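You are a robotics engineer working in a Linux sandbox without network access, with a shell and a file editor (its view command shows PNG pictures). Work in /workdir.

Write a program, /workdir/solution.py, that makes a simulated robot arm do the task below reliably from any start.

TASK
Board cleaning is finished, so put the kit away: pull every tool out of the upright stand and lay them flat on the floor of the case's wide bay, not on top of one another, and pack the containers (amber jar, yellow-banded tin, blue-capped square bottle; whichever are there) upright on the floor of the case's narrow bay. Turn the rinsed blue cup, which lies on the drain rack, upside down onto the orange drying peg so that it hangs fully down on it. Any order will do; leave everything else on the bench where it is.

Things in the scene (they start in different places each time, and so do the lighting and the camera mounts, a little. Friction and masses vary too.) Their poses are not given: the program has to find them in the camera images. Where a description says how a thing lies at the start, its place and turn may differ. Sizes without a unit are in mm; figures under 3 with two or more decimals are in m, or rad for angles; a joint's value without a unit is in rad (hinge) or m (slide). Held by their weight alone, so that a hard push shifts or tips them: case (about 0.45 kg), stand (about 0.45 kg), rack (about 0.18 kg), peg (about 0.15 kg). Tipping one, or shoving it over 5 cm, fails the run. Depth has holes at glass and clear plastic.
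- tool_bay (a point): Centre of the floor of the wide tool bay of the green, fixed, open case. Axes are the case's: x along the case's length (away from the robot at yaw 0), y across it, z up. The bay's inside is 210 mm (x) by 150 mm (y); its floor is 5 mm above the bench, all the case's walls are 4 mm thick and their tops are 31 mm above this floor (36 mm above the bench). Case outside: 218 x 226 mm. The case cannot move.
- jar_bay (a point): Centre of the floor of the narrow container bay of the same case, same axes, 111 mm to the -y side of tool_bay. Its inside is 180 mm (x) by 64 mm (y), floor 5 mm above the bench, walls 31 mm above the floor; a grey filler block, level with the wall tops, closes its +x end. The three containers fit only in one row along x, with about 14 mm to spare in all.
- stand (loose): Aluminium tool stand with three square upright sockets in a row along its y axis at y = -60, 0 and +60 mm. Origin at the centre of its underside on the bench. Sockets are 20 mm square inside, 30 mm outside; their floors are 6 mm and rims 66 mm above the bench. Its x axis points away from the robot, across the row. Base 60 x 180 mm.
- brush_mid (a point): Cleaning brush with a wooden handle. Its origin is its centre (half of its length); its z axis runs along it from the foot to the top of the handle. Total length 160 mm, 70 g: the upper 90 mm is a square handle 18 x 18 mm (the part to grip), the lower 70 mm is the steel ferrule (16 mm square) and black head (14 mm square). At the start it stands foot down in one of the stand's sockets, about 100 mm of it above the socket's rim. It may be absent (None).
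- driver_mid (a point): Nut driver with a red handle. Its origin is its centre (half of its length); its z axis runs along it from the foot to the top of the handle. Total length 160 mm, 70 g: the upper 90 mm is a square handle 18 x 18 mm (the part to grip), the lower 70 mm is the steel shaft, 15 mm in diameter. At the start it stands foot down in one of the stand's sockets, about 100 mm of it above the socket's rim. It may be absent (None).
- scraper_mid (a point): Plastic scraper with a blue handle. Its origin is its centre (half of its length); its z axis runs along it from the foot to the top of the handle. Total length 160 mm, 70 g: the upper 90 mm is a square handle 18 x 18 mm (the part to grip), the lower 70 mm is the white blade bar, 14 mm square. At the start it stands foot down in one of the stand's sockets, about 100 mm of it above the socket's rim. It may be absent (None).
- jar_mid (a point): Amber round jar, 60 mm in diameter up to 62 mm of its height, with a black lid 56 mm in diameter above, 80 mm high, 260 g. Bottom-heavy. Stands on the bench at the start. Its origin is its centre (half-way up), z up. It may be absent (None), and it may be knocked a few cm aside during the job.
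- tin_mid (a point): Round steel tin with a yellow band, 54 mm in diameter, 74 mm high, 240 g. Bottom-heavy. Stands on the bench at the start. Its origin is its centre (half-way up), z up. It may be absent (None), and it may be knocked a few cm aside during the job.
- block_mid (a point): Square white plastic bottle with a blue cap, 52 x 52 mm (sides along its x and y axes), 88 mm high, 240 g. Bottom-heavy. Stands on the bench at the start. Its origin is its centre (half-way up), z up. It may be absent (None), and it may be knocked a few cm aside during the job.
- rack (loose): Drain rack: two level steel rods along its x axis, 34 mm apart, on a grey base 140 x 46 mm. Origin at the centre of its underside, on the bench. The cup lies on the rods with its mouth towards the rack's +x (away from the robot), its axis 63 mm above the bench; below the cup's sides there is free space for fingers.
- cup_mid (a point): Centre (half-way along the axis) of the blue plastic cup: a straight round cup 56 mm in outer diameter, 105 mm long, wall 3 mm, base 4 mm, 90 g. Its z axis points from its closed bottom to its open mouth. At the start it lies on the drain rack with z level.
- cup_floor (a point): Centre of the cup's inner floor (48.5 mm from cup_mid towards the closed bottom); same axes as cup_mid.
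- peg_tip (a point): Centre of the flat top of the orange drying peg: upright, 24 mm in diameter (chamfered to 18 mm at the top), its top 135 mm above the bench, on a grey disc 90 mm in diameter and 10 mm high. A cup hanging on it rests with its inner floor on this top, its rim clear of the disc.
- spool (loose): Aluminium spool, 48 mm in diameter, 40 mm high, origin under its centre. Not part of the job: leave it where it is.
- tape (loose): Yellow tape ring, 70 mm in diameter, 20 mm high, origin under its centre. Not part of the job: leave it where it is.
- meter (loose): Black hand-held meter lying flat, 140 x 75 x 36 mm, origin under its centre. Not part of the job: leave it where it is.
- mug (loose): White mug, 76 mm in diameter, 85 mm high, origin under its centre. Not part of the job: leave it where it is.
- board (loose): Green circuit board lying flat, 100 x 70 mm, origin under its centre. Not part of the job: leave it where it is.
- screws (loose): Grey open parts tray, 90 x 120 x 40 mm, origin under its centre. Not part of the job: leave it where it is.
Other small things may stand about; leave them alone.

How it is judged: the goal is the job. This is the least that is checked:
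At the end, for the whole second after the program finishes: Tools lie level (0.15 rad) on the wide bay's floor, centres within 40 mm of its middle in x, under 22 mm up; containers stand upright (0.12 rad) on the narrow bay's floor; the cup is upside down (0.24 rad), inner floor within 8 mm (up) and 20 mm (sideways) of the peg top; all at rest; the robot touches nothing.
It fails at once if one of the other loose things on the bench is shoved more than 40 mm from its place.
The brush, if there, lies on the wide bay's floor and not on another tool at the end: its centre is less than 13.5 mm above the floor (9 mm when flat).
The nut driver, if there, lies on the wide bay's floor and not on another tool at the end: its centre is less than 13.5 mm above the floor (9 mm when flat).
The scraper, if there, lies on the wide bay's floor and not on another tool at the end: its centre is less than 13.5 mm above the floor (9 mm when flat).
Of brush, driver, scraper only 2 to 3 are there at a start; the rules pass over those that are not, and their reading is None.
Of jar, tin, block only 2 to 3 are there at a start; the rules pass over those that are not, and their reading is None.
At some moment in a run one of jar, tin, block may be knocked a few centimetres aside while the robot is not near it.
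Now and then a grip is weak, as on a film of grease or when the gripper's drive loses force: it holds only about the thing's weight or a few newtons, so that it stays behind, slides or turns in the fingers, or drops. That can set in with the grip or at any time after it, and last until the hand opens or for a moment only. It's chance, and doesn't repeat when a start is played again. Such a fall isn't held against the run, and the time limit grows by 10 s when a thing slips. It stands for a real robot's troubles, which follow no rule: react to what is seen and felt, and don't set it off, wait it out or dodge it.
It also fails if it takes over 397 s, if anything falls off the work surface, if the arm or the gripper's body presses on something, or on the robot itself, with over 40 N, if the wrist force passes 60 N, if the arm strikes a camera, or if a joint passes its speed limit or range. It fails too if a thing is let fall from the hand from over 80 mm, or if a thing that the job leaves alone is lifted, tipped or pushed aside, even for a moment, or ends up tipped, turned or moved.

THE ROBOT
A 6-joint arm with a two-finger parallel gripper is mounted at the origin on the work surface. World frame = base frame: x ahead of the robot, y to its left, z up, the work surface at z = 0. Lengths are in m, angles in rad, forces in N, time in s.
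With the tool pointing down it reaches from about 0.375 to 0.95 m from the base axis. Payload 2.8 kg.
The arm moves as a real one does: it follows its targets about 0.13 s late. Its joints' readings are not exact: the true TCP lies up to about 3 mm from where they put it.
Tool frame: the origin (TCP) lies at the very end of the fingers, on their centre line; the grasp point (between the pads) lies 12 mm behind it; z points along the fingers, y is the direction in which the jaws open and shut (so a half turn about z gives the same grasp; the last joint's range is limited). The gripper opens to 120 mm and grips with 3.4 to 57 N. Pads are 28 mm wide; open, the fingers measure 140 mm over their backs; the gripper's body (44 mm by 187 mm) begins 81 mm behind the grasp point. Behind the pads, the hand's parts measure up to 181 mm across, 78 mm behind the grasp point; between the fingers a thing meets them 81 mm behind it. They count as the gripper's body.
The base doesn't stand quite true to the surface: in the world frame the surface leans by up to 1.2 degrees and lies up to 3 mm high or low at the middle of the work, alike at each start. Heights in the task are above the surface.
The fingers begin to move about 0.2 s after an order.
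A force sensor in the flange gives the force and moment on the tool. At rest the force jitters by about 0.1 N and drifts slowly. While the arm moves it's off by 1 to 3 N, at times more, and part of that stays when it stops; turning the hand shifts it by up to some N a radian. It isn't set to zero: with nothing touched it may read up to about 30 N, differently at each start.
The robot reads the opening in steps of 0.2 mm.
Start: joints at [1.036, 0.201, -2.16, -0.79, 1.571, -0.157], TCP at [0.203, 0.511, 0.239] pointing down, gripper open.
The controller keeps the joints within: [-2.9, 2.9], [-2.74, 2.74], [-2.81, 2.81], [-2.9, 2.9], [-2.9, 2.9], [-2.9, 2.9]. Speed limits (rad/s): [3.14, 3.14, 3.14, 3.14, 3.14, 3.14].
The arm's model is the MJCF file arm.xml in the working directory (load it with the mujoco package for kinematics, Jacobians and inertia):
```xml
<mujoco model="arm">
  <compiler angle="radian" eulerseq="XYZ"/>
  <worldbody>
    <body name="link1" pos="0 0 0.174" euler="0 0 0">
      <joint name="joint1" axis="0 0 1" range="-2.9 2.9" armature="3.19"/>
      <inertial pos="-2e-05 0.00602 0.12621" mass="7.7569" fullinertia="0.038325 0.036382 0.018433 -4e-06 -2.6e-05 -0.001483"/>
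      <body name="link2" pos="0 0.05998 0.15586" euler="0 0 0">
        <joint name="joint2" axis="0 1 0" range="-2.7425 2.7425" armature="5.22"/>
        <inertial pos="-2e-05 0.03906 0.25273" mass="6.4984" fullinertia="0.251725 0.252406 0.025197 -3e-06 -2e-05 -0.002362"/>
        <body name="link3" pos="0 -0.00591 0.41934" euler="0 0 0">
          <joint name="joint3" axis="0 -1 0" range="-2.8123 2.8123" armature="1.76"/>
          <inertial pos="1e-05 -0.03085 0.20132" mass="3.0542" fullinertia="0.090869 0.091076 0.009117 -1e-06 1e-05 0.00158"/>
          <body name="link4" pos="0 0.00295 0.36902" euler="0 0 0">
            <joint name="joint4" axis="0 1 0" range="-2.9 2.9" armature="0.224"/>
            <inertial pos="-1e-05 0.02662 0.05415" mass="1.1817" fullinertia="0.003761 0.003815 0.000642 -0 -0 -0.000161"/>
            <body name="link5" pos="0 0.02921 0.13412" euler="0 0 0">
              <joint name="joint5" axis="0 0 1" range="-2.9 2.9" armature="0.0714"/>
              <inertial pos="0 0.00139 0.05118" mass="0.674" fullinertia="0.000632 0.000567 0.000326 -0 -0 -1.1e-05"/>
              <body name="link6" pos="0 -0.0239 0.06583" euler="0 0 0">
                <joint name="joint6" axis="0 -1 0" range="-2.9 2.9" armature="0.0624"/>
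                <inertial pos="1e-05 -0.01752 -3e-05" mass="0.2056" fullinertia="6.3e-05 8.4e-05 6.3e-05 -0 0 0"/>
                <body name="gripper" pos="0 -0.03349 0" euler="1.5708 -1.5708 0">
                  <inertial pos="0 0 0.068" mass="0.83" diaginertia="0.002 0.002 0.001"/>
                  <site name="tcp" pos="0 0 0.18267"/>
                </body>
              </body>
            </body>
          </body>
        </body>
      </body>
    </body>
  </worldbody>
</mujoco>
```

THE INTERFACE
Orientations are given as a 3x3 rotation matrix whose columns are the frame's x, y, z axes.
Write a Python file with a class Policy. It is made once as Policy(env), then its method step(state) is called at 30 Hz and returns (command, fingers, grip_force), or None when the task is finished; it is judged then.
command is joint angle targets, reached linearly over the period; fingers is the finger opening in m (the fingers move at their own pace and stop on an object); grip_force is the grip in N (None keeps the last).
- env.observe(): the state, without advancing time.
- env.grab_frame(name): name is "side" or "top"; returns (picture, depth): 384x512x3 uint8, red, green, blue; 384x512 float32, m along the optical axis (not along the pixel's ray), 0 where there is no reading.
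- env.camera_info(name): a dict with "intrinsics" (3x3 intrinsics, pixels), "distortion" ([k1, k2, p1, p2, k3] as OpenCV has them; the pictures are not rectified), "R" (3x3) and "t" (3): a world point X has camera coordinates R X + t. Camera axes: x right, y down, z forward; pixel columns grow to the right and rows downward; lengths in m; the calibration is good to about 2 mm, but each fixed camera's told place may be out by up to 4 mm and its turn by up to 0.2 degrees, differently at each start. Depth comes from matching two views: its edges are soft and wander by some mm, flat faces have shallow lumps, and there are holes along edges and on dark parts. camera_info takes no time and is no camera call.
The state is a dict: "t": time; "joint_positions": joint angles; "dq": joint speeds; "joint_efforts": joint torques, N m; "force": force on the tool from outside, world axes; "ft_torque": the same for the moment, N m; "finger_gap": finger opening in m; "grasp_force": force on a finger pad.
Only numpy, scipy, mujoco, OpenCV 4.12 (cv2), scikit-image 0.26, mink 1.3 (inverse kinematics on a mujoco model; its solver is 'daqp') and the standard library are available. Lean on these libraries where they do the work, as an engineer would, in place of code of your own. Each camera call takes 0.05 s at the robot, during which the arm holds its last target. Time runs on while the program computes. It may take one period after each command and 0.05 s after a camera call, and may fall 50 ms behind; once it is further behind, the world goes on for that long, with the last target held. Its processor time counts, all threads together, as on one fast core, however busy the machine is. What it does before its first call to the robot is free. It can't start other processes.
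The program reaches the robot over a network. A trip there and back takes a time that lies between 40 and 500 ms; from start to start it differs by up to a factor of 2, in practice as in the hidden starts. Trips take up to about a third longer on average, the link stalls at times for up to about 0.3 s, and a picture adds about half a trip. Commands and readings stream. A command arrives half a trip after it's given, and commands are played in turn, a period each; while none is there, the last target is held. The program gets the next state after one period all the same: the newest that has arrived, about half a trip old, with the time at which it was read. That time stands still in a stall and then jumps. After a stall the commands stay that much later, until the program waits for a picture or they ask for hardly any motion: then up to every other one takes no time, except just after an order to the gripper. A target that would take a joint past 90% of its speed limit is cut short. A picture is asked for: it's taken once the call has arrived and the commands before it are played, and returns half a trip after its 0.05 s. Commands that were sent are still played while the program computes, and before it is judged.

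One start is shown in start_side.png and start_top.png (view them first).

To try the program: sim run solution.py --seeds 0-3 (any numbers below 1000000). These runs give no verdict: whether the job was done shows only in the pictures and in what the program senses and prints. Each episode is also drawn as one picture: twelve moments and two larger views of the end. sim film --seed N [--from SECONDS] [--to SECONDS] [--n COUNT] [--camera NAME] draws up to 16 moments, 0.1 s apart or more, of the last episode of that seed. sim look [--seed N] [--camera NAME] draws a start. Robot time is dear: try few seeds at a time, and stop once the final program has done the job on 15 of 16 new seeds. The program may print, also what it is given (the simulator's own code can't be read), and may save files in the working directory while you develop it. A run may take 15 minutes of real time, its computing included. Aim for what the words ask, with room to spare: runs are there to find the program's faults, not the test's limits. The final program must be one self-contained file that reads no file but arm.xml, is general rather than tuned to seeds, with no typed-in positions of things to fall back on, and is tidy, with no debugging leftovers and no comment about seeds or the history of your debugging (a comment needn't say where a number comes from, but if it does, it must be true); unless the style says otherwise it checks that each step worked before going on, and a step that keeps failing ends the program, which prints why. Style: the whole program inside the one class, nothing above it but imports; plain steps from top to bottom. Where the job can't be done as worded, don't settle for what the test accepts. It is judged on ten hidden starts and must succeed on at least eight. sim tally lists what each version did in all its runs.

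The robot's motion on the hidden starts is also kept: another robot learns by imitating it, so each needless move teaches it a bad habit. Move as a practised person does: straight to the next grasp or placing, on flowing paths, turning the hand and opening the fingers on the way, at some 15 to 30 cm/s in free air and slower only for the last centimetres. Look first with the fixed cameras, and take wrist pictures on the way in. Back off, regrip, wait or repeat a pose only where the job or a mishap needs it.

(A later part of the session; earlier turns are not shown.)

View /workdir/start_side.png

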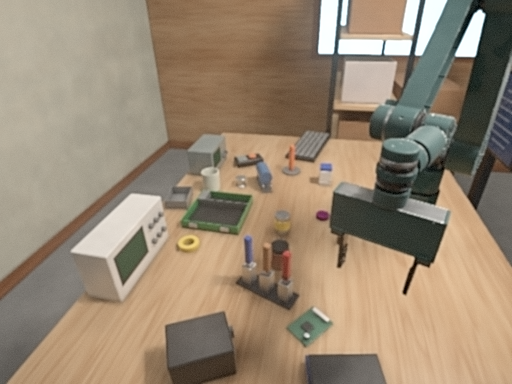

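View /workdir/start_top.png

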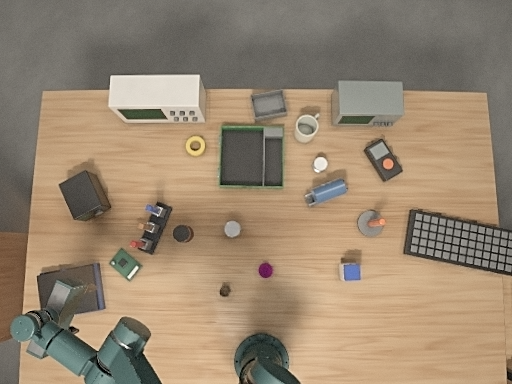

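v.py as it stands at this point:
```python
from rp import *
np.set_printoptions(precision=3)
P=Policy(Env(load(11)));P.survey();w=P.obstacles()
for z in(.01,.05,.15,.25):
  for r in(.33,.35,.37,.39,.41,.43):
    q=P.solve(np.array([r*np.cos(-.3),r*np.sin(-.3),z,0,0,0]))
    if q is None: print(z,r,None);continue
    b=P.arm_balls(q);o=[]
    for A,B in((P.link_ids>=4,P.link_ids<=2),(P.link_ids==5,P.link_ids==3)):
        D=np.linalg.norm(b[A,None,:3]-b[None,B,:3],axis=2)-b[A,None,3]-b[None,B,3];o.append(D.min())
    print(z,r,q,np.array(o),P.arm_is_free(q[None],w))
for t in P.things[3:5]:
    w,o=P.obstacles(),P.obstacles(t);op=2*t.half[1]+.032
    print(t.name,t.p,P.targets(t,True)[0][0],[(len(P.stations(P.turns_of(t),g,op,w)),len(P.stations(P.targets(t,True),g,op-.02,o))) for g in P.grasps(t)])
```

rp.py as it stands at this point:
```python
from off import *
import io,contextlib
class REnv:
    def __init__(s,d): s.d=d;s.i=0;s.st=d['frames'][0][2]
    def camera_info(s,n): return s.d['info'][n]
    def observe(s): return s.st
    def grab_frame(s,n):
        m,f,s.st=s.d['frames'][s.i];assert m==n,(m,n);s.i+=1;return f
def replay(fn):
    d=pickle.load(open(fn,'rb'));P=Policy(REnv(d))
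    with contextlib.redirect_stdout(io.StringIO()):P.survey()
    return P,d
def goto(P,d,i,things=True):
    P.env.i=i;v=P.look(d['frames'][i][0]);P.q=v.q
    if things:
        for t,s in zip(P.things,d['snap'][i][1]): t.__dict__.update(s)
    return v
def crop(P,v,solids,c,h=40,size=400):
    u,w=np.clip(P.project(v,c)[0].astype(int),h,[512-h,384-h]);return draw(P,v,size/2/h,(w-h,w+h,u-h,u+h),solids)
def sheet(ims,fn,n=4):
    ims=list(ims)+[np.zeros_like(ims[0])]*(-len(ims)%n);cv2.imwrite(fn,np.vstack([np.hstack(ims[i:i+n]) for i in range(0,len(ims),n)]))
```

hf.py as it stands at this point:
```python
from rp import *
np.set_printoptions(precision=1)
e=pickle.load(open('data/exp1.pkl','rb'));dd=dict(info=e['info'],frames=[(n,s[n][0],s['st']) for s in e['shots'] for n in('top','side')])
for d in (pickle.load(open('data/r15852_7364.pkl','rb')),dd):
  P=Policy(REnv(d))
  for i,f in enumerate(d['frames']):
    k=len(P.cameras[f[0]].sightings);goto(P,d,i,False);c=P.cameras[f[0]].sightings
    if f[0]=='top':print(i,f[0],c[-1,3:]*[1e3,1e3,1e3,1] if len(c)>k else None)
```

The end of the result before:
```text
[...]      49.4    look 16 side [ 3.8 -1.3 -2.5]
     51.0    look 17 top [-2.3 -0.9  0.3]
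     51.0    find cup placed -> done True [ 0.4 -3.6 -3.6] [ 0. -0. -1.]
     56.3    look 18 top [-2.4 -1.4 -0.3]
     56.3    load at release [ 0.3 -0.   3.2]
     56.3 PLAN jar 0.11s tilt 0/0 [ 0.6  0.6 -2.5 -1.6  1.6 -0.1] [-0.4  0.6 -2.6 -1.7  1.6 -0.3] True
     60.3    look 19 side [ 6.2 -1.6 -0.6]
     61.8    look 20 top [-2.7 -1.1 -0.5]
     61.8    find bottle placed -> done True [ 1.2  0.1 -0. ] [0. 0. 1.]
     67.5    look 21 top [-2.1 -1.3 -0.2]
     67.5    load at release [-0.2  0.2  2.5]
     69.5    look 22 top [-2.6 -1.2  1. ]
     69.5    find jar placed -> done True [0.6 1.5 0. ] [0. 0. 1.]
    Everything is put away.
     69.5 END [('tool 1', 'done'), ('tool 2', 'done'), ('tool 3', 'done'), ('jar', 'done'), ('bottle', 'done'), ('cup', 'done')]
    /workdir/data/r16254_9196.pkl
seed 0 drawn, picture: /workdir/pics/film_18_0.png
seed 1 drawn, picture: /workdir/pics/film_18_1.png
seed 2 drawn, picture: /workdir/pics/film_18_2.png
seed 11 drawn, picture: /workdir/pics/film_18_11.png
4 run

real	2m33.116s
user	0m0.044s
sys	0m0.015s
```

```bash
cd /workdir; cat > v.py <<'E'
from rp import *
ims=[]
for fn,ks in(('r16224_9198',(14,17,19)),('r16239_9192',(17,20,22)),('r16247_9194',(17,20,22)),('r16254_9196',(17,20,22))):
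  P,d=replay('data/%s.pkl'%fn)
  for k in ks:
    v=goto(P,d,k);old=[P.Solid(t.p,t.R,t.half,t.round) for t in P.things if t.status=='placed'];P.review(v)
    ims.append(crop(P,v,old+[t for t in P.things if t.status=='done'],P.case.p-[0,.034,0],50,480))
  ims.append(crop(P,v,[P.Solid([0,0,0],np.eye(3),[0,0,0])],P.case.p-[0,.034,0],50,480))
sheet(ims,'pics/a.png')
E
python v.py
```

View /workdir/pics/a.png

View /workdir/pics/film_18_0.png

```text
Traceback (most recent call last):
  File "/workdir/v.py", line 6, in <module>
    v=goto(P,d,k);old=[P.Solid(t.p,t.R,t.half,t.round) for t in P.things if t.status=='placed'];P.review(v)
                                                                                                ~~~~~~~~^^^
  File "/workdir/solution.py", line 226, in review
    if not self.find(thing, view):
           ~~~~~~~~~^^^^^^^^^^^^^
  File "/workdir/solution.py", line 1089, in find
    miss = (thing.p - thing.aim.p) @ across
                      ^^^^^^^^^
AttributeError: 'Solid' object has no attribute 'aim'
```

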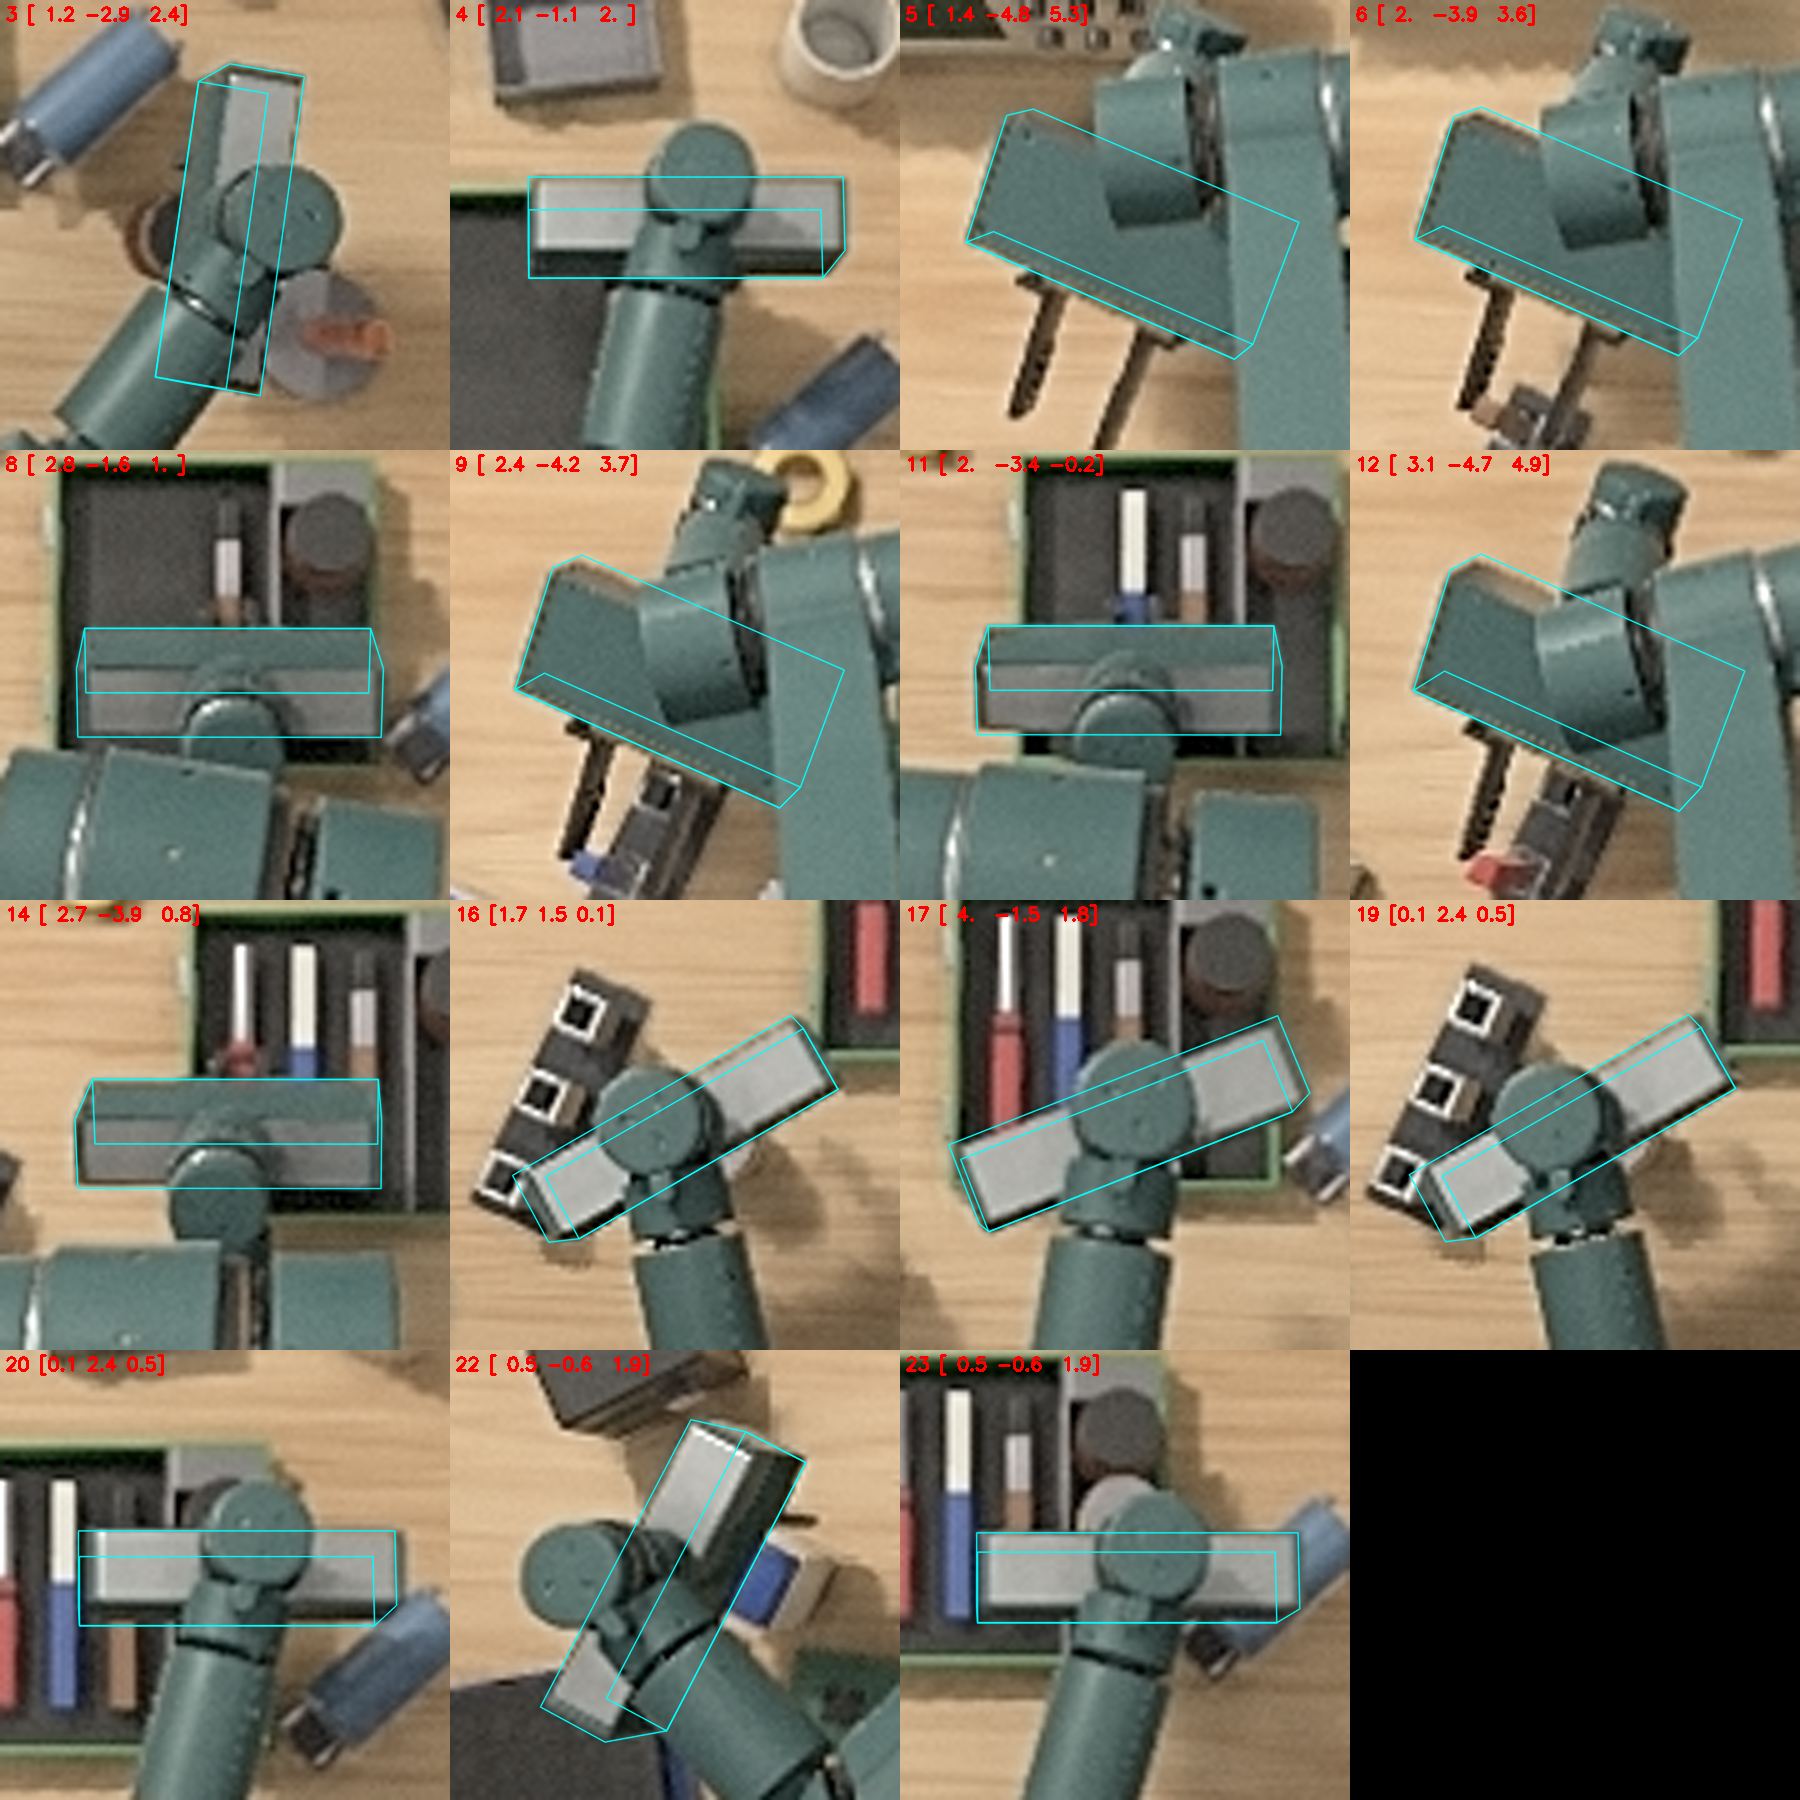

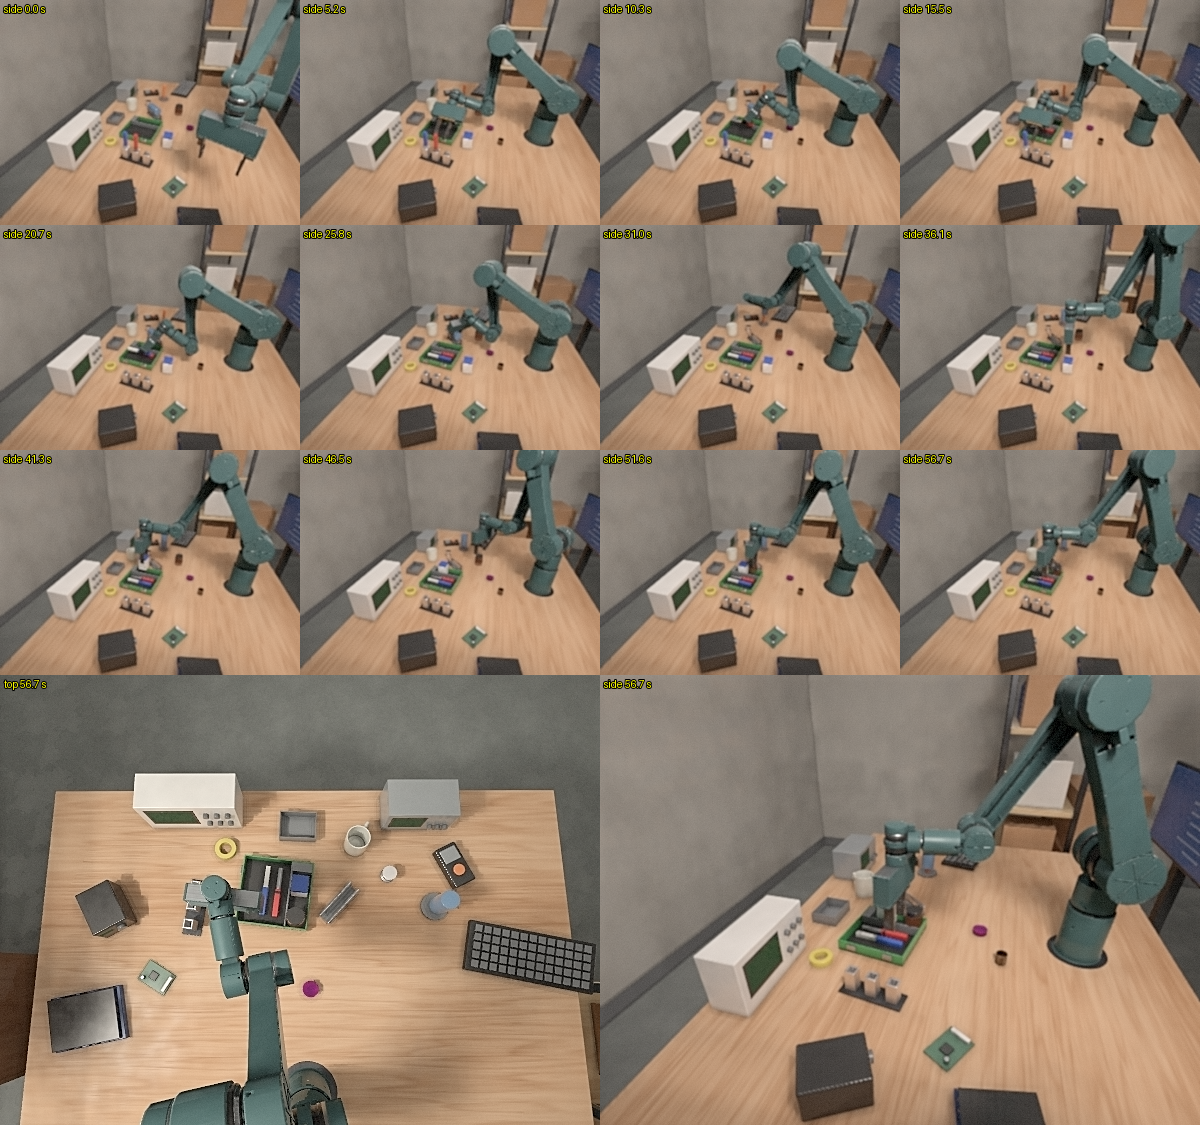

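```bash
cd /workdir; sed -i 's/t.__dict__.update(s)$/t.__dict__.update(s);t.aim=SN(p=t.p.copy(),offset=P.offset("top",t.p))/; s/^import io,contextlib/import io,contextlib\nfrom types import SimpleNamespace as SN/' rp.py; python v.py; cat > w.py <<'E'
from rp import *
P,d=replay('data/r16224_9198.pkl');ims=[]
for k in (12,14,15,16,17,18):
    v=goto(P,d,k);j=P.things[2];ims.append(crop(P,v,[j],j.p,40,400))
    if k==16:print(P.still_there(j,v))
sheet(ims,'pics/b.png',3)
for st,q,o,ph in d['log']:
    if 47.8<st['t']<53.5 and int(st['t']*30)%4==0:print(round(st['t'],2),ph,o,st['finger_gap'],round(st['grasp_force'],1),st['force'].round(1),st['ft_torque'].round(2),P.hand_pose(st['joint_positions'])[:3])
E
python w.py
```

View /workdir/pics/a.png

View /workdir/pics/b.png

```text
True
48.27 carry 0.0 0.059595999999999996 19.1 [ 11.2   1.4 -14.7] [-0.16 -0.27 -0.08] [ 0.4034 -0.1854  0.0474]
48.42 carry 0.0 0.059595999999999996 16.0 [  9.6  -0.2 -14.5] [-0.06 -0.18 -0.05] [ 0.4034 -0.1854  0.0474]
48.67 carry 0.0 0.059595999999999996 16.0 [ 10.2  -0.7 -16.7] [-0.14 -0.31 -0.06] [ 0.4034 -0.1855  0.0475]
48.8 carry 0.0 0.059595999999999996 16.0 [  9.7  -0.2 -18.4] [-0.11 -0.26 -0.07] [ 0.4034 -0.1856  0.0531]
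48.83 carry 0.0 0.059595999999999996 16.0 [  9.7  -1.2 -17.8] [-0.16 -0.23 -0.08] [ 0.4039 -0.186   0.0561]
48.96 carry 0.0 0.059595999999999996 16.0 [ 10.2  -1.3 -17.8] [-0.14 -0.21 -0.06] [ 0.405 -0.187  0.068]
49.07 carry 0.0 0.059595999999999996 16.0 [ 11.   -2.3 -17.2] [-0.2  -0.25 -0.08] [ 0.4051 -0.1871  0.0802]
49.2 carry 0.0 0.059595999999999996 16.0 [  8.8  -1.7 -17.5] [-0.38 -0.14 -0.06] [ 0.4043 -0.1853  0.0978]
49.23 carry 0.0 0.059595999999999996 16.0 [  8.4  -0.5 -17.6] [-0.24 -0.17 -0.08] [ 0.4048 -0.1833  0.101 ]
49.47 carry 0.0 0.059595999999999996 16.0 [ 10.2  -1.3 -17.7] [-0.12 -0.24 -0.08] [ 0.4257 -0.1482  0.1273]
49.61 carry 0.0 0.059595999999999996 16.0 [ 10.6   2.  -15.6] [-0.11 -0.27 -0.08] [ 0.444  -0.1185  0.1395]
49.62 carry 0.0 0.059595999999999996 16.0 [  9.9   0.6 -17. ] [-0.14 -0.26 -0.07] [ 0.4462 -0.1149  0.1408]
49.87 carry 0.0 0.059595999999999996 16.0 [ 10.3   1.1 -17.7] [-0.09 -0.28 -0.08] [ 0.4791 -0.0622  0.1576]
50.02 carry 0.0 0.059595999999999996 16.0 [ 11.2   1.7 -17.5] [-0.06 -0.26 -0.08] [ 0.5007 -0.0292  0.1681]
50.14 carry 0.0 0.059595999999999996 16.0 [ 10.4   2.9 -16.3] [-0.02 -0.31 -0.07] [ 0.5193 -0.0031  0.175 ]
50.27 carry 0.0 0.059595999999999996 16.0 [ 11.6   2.8 -16.3] [-0.01 -0.36 -0.07] [0.5338 0.0177 0.1731]
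50.29 carry 0.0 0.059595999999999996 16.0 [ 11.8   2.9 -15.7] [ 0.03 -0.43 -0.07] [0.535  0.0197 0.1719]
50.4 carry 0.0 0.059595999999999996 16.0 [ 11.    2.9 -17.3] [ 0.02 -0.3  -0.09] [0.5392 0.0268 0.1585]
50.43 carry 0.0 0.059595999999999996 16.0 [ 10.1   2.9 -16.9] [-0.02 -0.34 -0.07] [0.5406 0.0274 0.1538]
50.67 carry 0.0 0.059595999999999996 16.0 [ 10.2   3.7 -17.1] [-0.03 -0.34 -0.08] [0.5457 0.0273 0.1211]
51.07 carry 0.0 0.059595999999999996 16.0 [ 10.1   2.6 -16.5] [-0.03 -0.33 -0.09] [0.5533 0.0296 0.0997]
51.2 down 0.0 0.059595999999999996 16.0 [ 10.9   2.4 -17.4] [-0.03 -0.29 -0.08] [0.554  0.0298 0.095 ]
51.47 down 0.0 0.059595999999999996 16.0 [ 10.4   2.6 -17.3] [-0.04 -0.31 -0.07] [0.5548 0.0299 0.0906]
51.62 down 0.0 0.059595999999999996 16.0 [ 10.6   2.4 -16.6] [-0.04 -0.29 -0.1 ] [0.5553 0.03   0.0897]
51.74 down 0.0 0.059595999999999996 16.0 [ 10.5   2.2 -17.2] [-0.06 -0.31 -0.1 ] [0.5553 0.03   0.0874]
51.87 down 0.0 0.059595999999999996 16.0 [ 10.3   2.5 -17.3] [-0.02 -0.32 -0.08] [0.5555 0.0299 0.0839]
52.03 down 0.0 0.059595999999999996 16.0 [ 10.4   2.4 -17.3] [-0.05 -0.31 -0.09] [0.5554 0.0299 0.0779]
52.27 down 0.0 0.059595999999999996 16.0 [ 10.4   2.2 -17.5] [-0.07 -0.31 -0.09] [0.5554 0.0299 0.0697]
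52.4 down 0.0 0.059595999999999996 16.0 [ 10.2   2.3 -17. ] [-0.05 -0.3  -0.08] [0.5553 0.0299 0.065 ]
52.43 down 0.0 0.059595999999999996 16.0 [ 10.1   2.2 -16.8] [-0.04 -0.3  -0.08] [0.5552 0.03   0.0638]
52.55 down 0.0 0.059595999999999996 16.0 [ 10.9   2.2 -17.1] [-0.05 -0.32 -0.08] [0.5549 0.03   0.0595]
52.67 release 0.072 0.059595999999999996 16.0 [ 10.9   2.6 -17.7] [-0.07 -0.31 -0.09] [0.5545 0.03   0.0559]
52.69 release 0.072 0.059595999999999996 16.0 [ 10.9   2.4 -17.5] [-0.06 -0.32 -0.09] [0.5545 0.03   0.0553]
53.2 free 0.072 0.071628 0.0 [ 10.3   2.2 -14.5] [-0.04 -0.31 -0.09] [0.5558 0.0299 0.0533]
53.23 free 0.072 0.07181599999999999 0.0 [ 10.5   2.6 -14.5] [-0.04 -0.31 -0.08] [0.5559 0.0299 0.0533]
53.34 free 0.072 0.072004 0.0 [ 10.5   2.6 -14.6] [-0.04 -0.3  -0.09] [0.5558 0.0299 0.0533]
53.47 free 0.072 0.072004 0.0 [ 10.4   2.6 -14.2] [-0.04 -0.31 -0.09] [0.5558 0.0299 0.0533]
```

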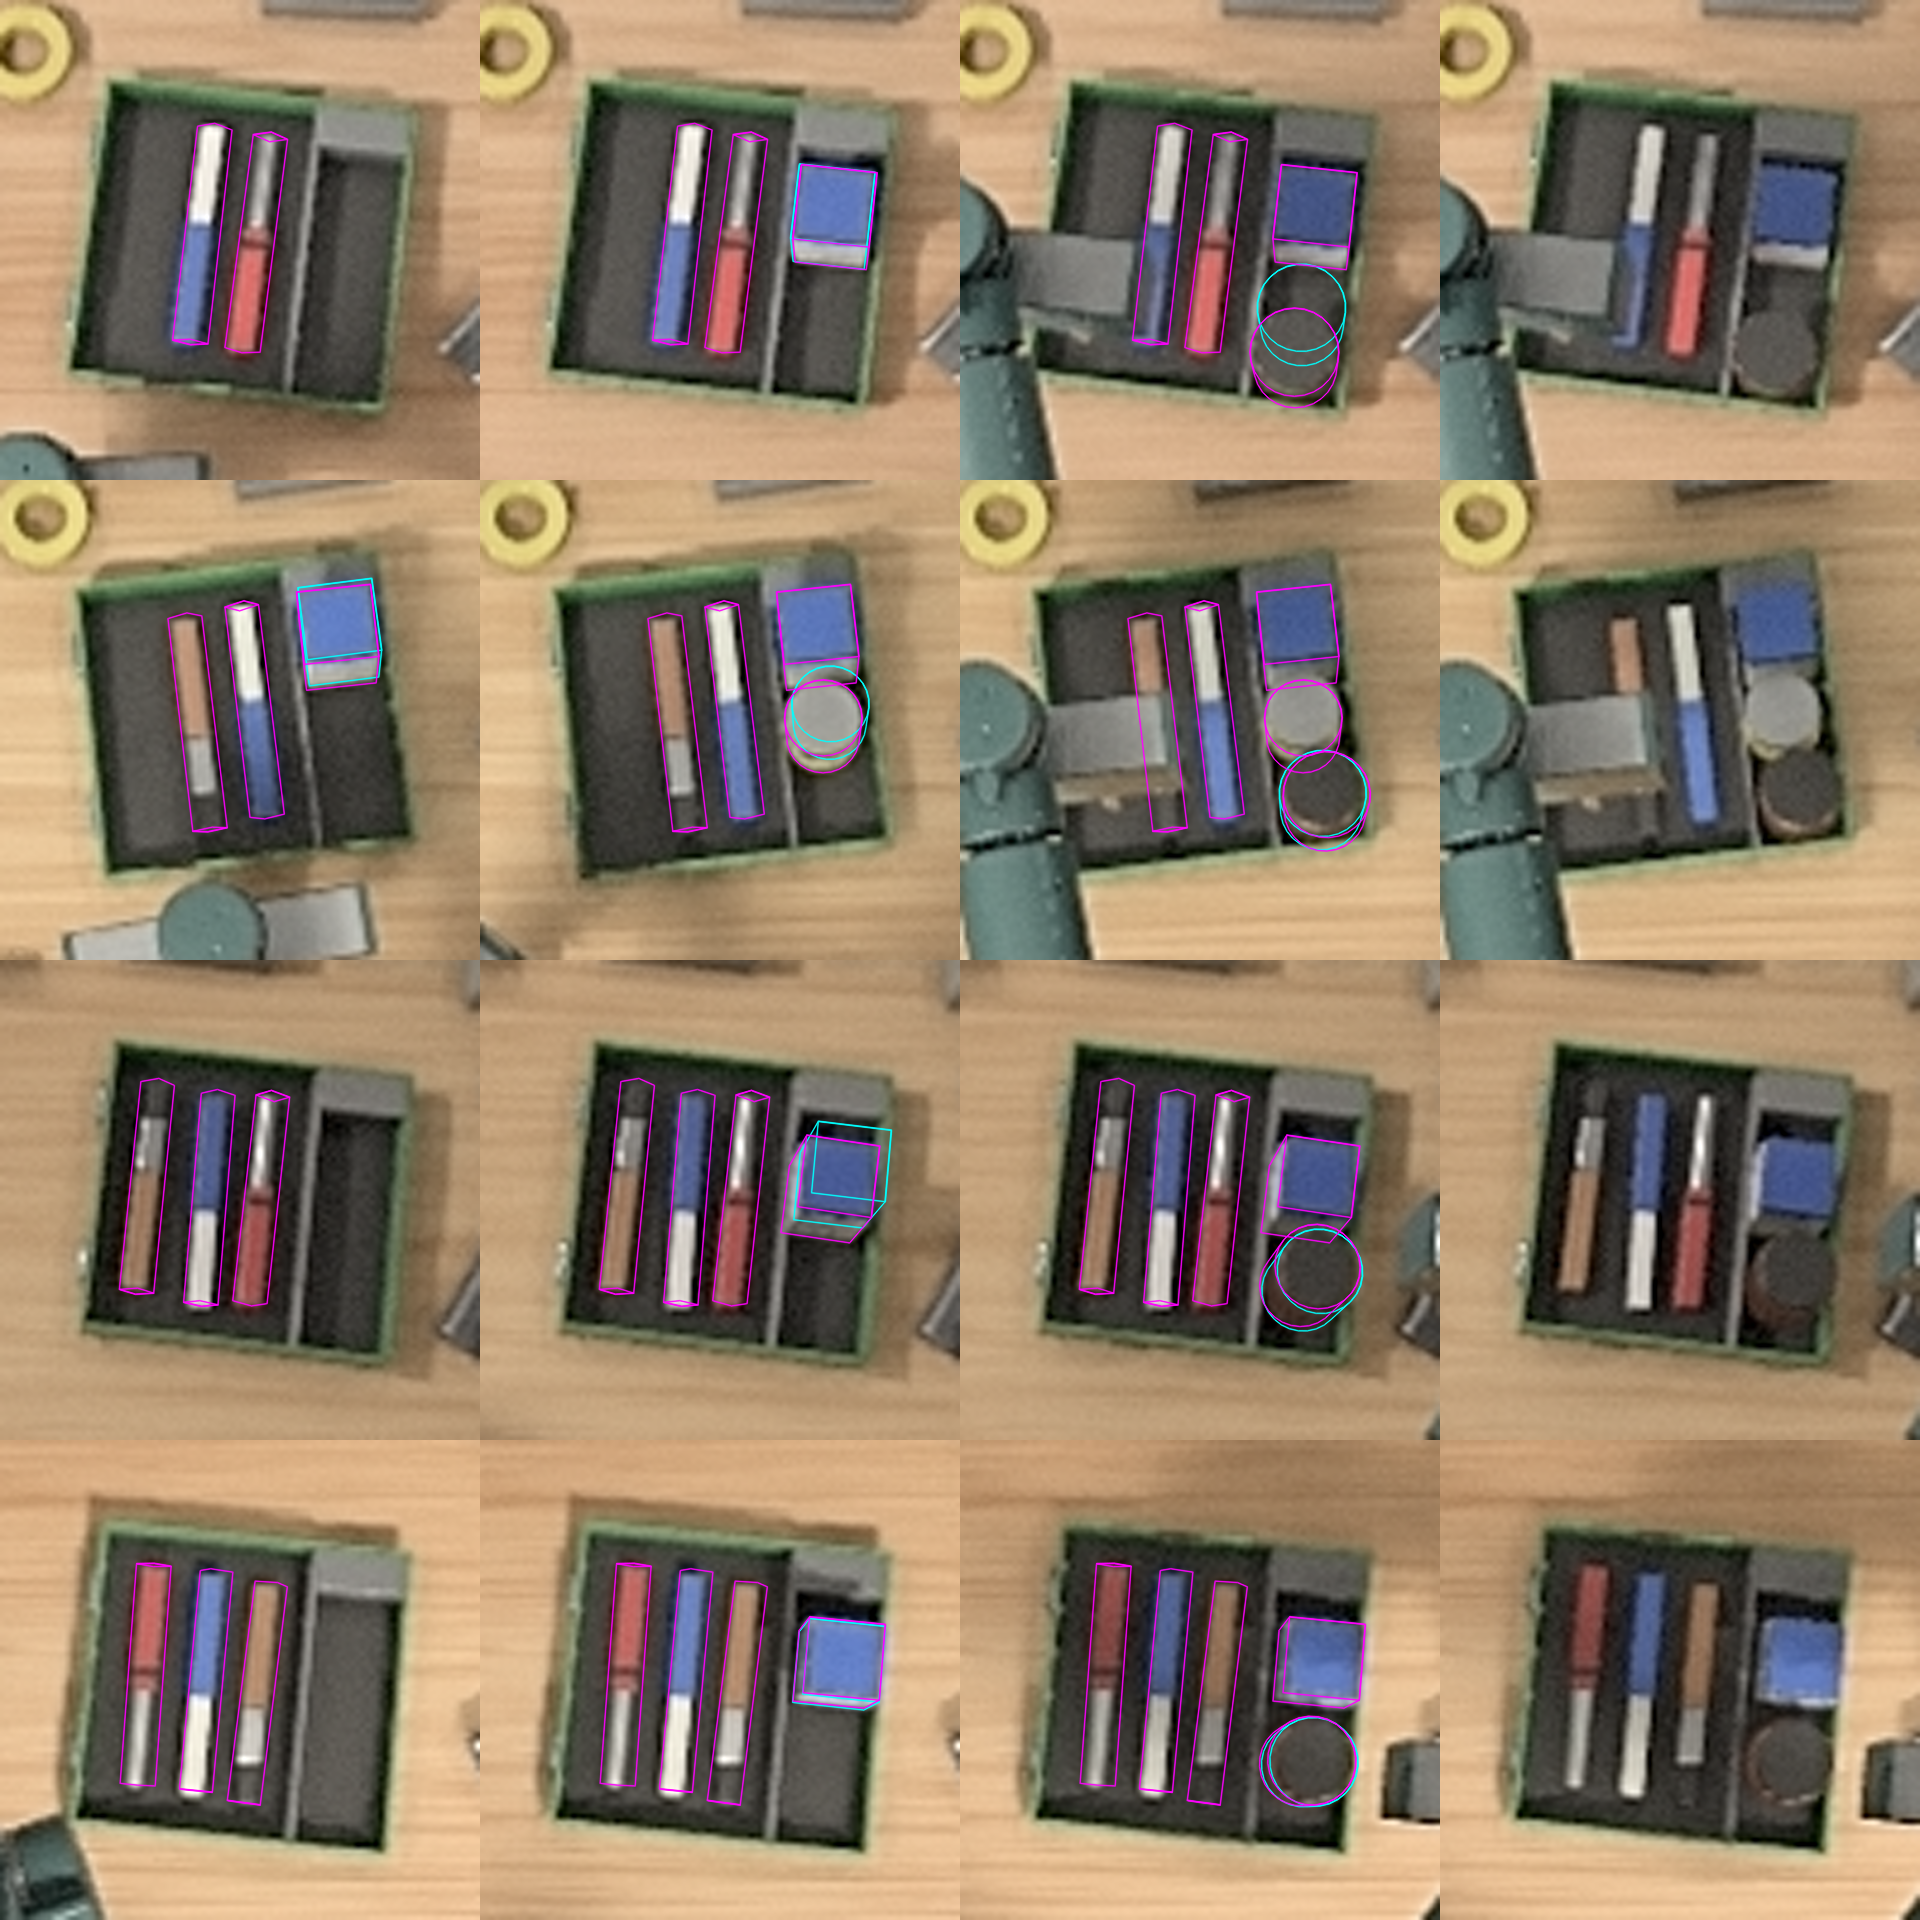

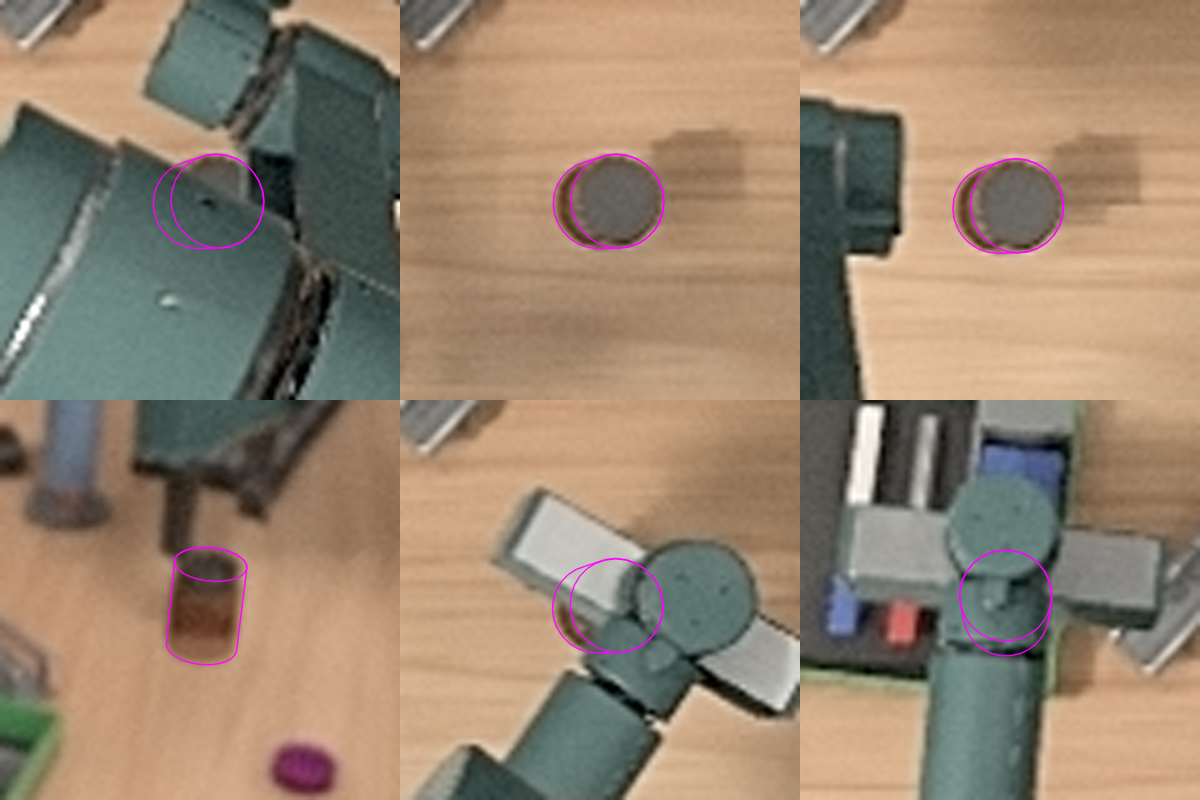

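```bash
cd /workdir; cat > w.py <<'E'
from rp import *
import glob
np.set_printoptions(precision=1)
P,d=replay('data/r15852_7364.pkl')
for st,q,o,ph in d['log']:
    if 50.4<st['t']<52:print(round(st['t'],2),round(st['finger_gap'],4),round(st['grasp_force'],1),st['force'][2].round(1),round(P.hand_pose(st['joint_positions'])[2],3),end=' | ')
print()
ims=[]
for fn in sorted(glob.glob('data/r1*.pkl')):
    P,d=replay(fn);F=np.array([l[0]['force'] for l in d['log']]);h=np.linalg.norm(F[11:]-F[:-11],axis=1);k=h.argmax()+11
    print(fn,'hp max %.1f'%h.max(),d['log'][k][3],round(d['log'][k][0]['t'],1),'p99 %.1f'%np.percentile(h,99))
    for i,f in enumerate(d['frames']):
        if i<2:continue
        v=goto(P,d,i)
        if f[0]=='side' and not any(t.status=='held' for t in P.things):
            p=P.hand_pose(v.q)[:3];t=min([t for t in P.things if t.kind=='container'],key=lambda t:np.linalg.norm((t.p-p)[:2]))
            m=(abs(v.height-P.top_of(t))<.005)&(np.linalg.norm(v.points[...,:2]-t.p[:2],axis=2)<.045)
            print('   ',i,t.name,m.sum(),(v.points[m][:,:2].mean(0)-t.p[:2])*1e3, np.mean(np.linalg.norm(v.points[m][:,:2]-t.p[:2],axis=1)<.034))
            if t.name=='tin':ims.append(crop(P,v,[P.case],t.p,20,300))
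sheet(ims,'pics/b.png',3)
E
python w.py
```

View /workdir/pics/b.png

```text
50.59 0.0526 16.0 0.4 0.043 | 50.6 0.0526 16.0 -0.7 0.043 | 50.63 0.0526 16.0 0.1 0.043 | 50.7 0.0526 16.0 -0.3 0.043 | 50.73 0.0526 16.0 0.3 0.043 | 50.75 0.0528 12.5 0.2 0.043 | 50.8 0.0528 10.1 0.5 0.043 | 50.83 0.0528 9.9 0.1 0.043 | 50.87 0.0528 9.9 -0.2 0.043 | 50.9 0.0528 9.8 0.3 0.043 | 50.93 0.0528 9.8 0.0 0.043 | 50.96 0.0528 9.8 0.2 0.043 | 51.0 0.0528 9.8 -0.3 0.043 | 51.03 0.0528 9.8 -0.8 0.043 | 51.07 0.0528 9.8 -0.5 0.043 | 51.09 0.0528 9.8 -0.9 0.044 | 51.12 0.0528 9.8 -0.5 0.045 | 51.16 0.0528 9.8 -0.6 0.047 | 51.19 0.0528 9.8 -1.3 0.05 | 51.23 0.0528 9.8 -1.5 0.053 | 51.25 0.0526 9.8 -1.1 0.056 | 51.3 0.0526 9.8 -1.0 0.061 | 51.33 0.0526 9.8 -0.8 0.063 | 51.35 0.0525 9.8 -0.7 0.066 | 51.39 0.0464 5.4 5.9 0.071 | 51.42 0.0274 0.0 0.2 0.075 | 51.46 0.0135 0.0 -0.5 0.079 | 51.5 0.0056 0.0 -0.8 0.084 | 51.52 0.0034 0.0 -0.2 0.088 | 51.56 0.0017 0.0 0.3 0.092 | 51.6 0.0008 0.0 0.6 0.097 | 51.63 0.0004 0.0 -0.3 0.101 | 51.67 0.0004 0.0 -0.6 0.105 | 51.69 0.0004 0.0 0.9 0.107 | 51.71 0.0004 0.0 0.4 0.109 | 51.74 0.0004 0.0 1.1 0.112 | 51.79 0.0004 0.0 0.6 0.117 | 51.83 0.0004 0.0 0.8 0.12 | 51.86 0.0004 0.0 1.5 0.123 | 51.88 0.0004 0.0 1.4 0.124 | 51.91 0.0004 0.0 1.0 0.126 | 51.93 0.0004 0.0 1.2 0.127 | 
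data/r15852_7364.pkl hp max 7.2 carry 51.4 p99 3.7
    2 jar 53 [5.  1.4] 0.9433962264150944
    15 tin 87 [3.5 6.4] 1.0
    18 tin 99 [3.5 8. ] 1.0
    21 bottle 368 [-1.2  8.7] 0.9619565217391305
data/r16224_9198.pkl hp max 5.7 carry 18.6 p99 4.7
    13 bottle 67 [-6.7 10.4] 0.9850746268656716
    16 jar 53 [1.9 4.6] 1.0
data/r16239_9192.pkl hp max 13.4 free 61.3 p99 4.4
    13 bottle 54 [-0.2  4.8] 0.9814814814814815
    16 tin 59 [ 4.7 15.4] 1.0
    19 jar 194 [-1.2  8.8] 0.9948453608247423
data/r16247_9194.pkl hp max 5.5 carry 34.8 p99 3.8
    16 bottle 230 [0.9 6.7] 0.9869565217391304
    19 jar 112 [6.6 7.5] 0.9553571428571429
data/r16254_9196.pkl hp max 5.5 carry 64.2 p99 3.7
    16 bottle 62 [-12.1   7. ] 0.9354838709677419
    19 jar 212 [-0.8  4. ] 0.9952830188679245
```

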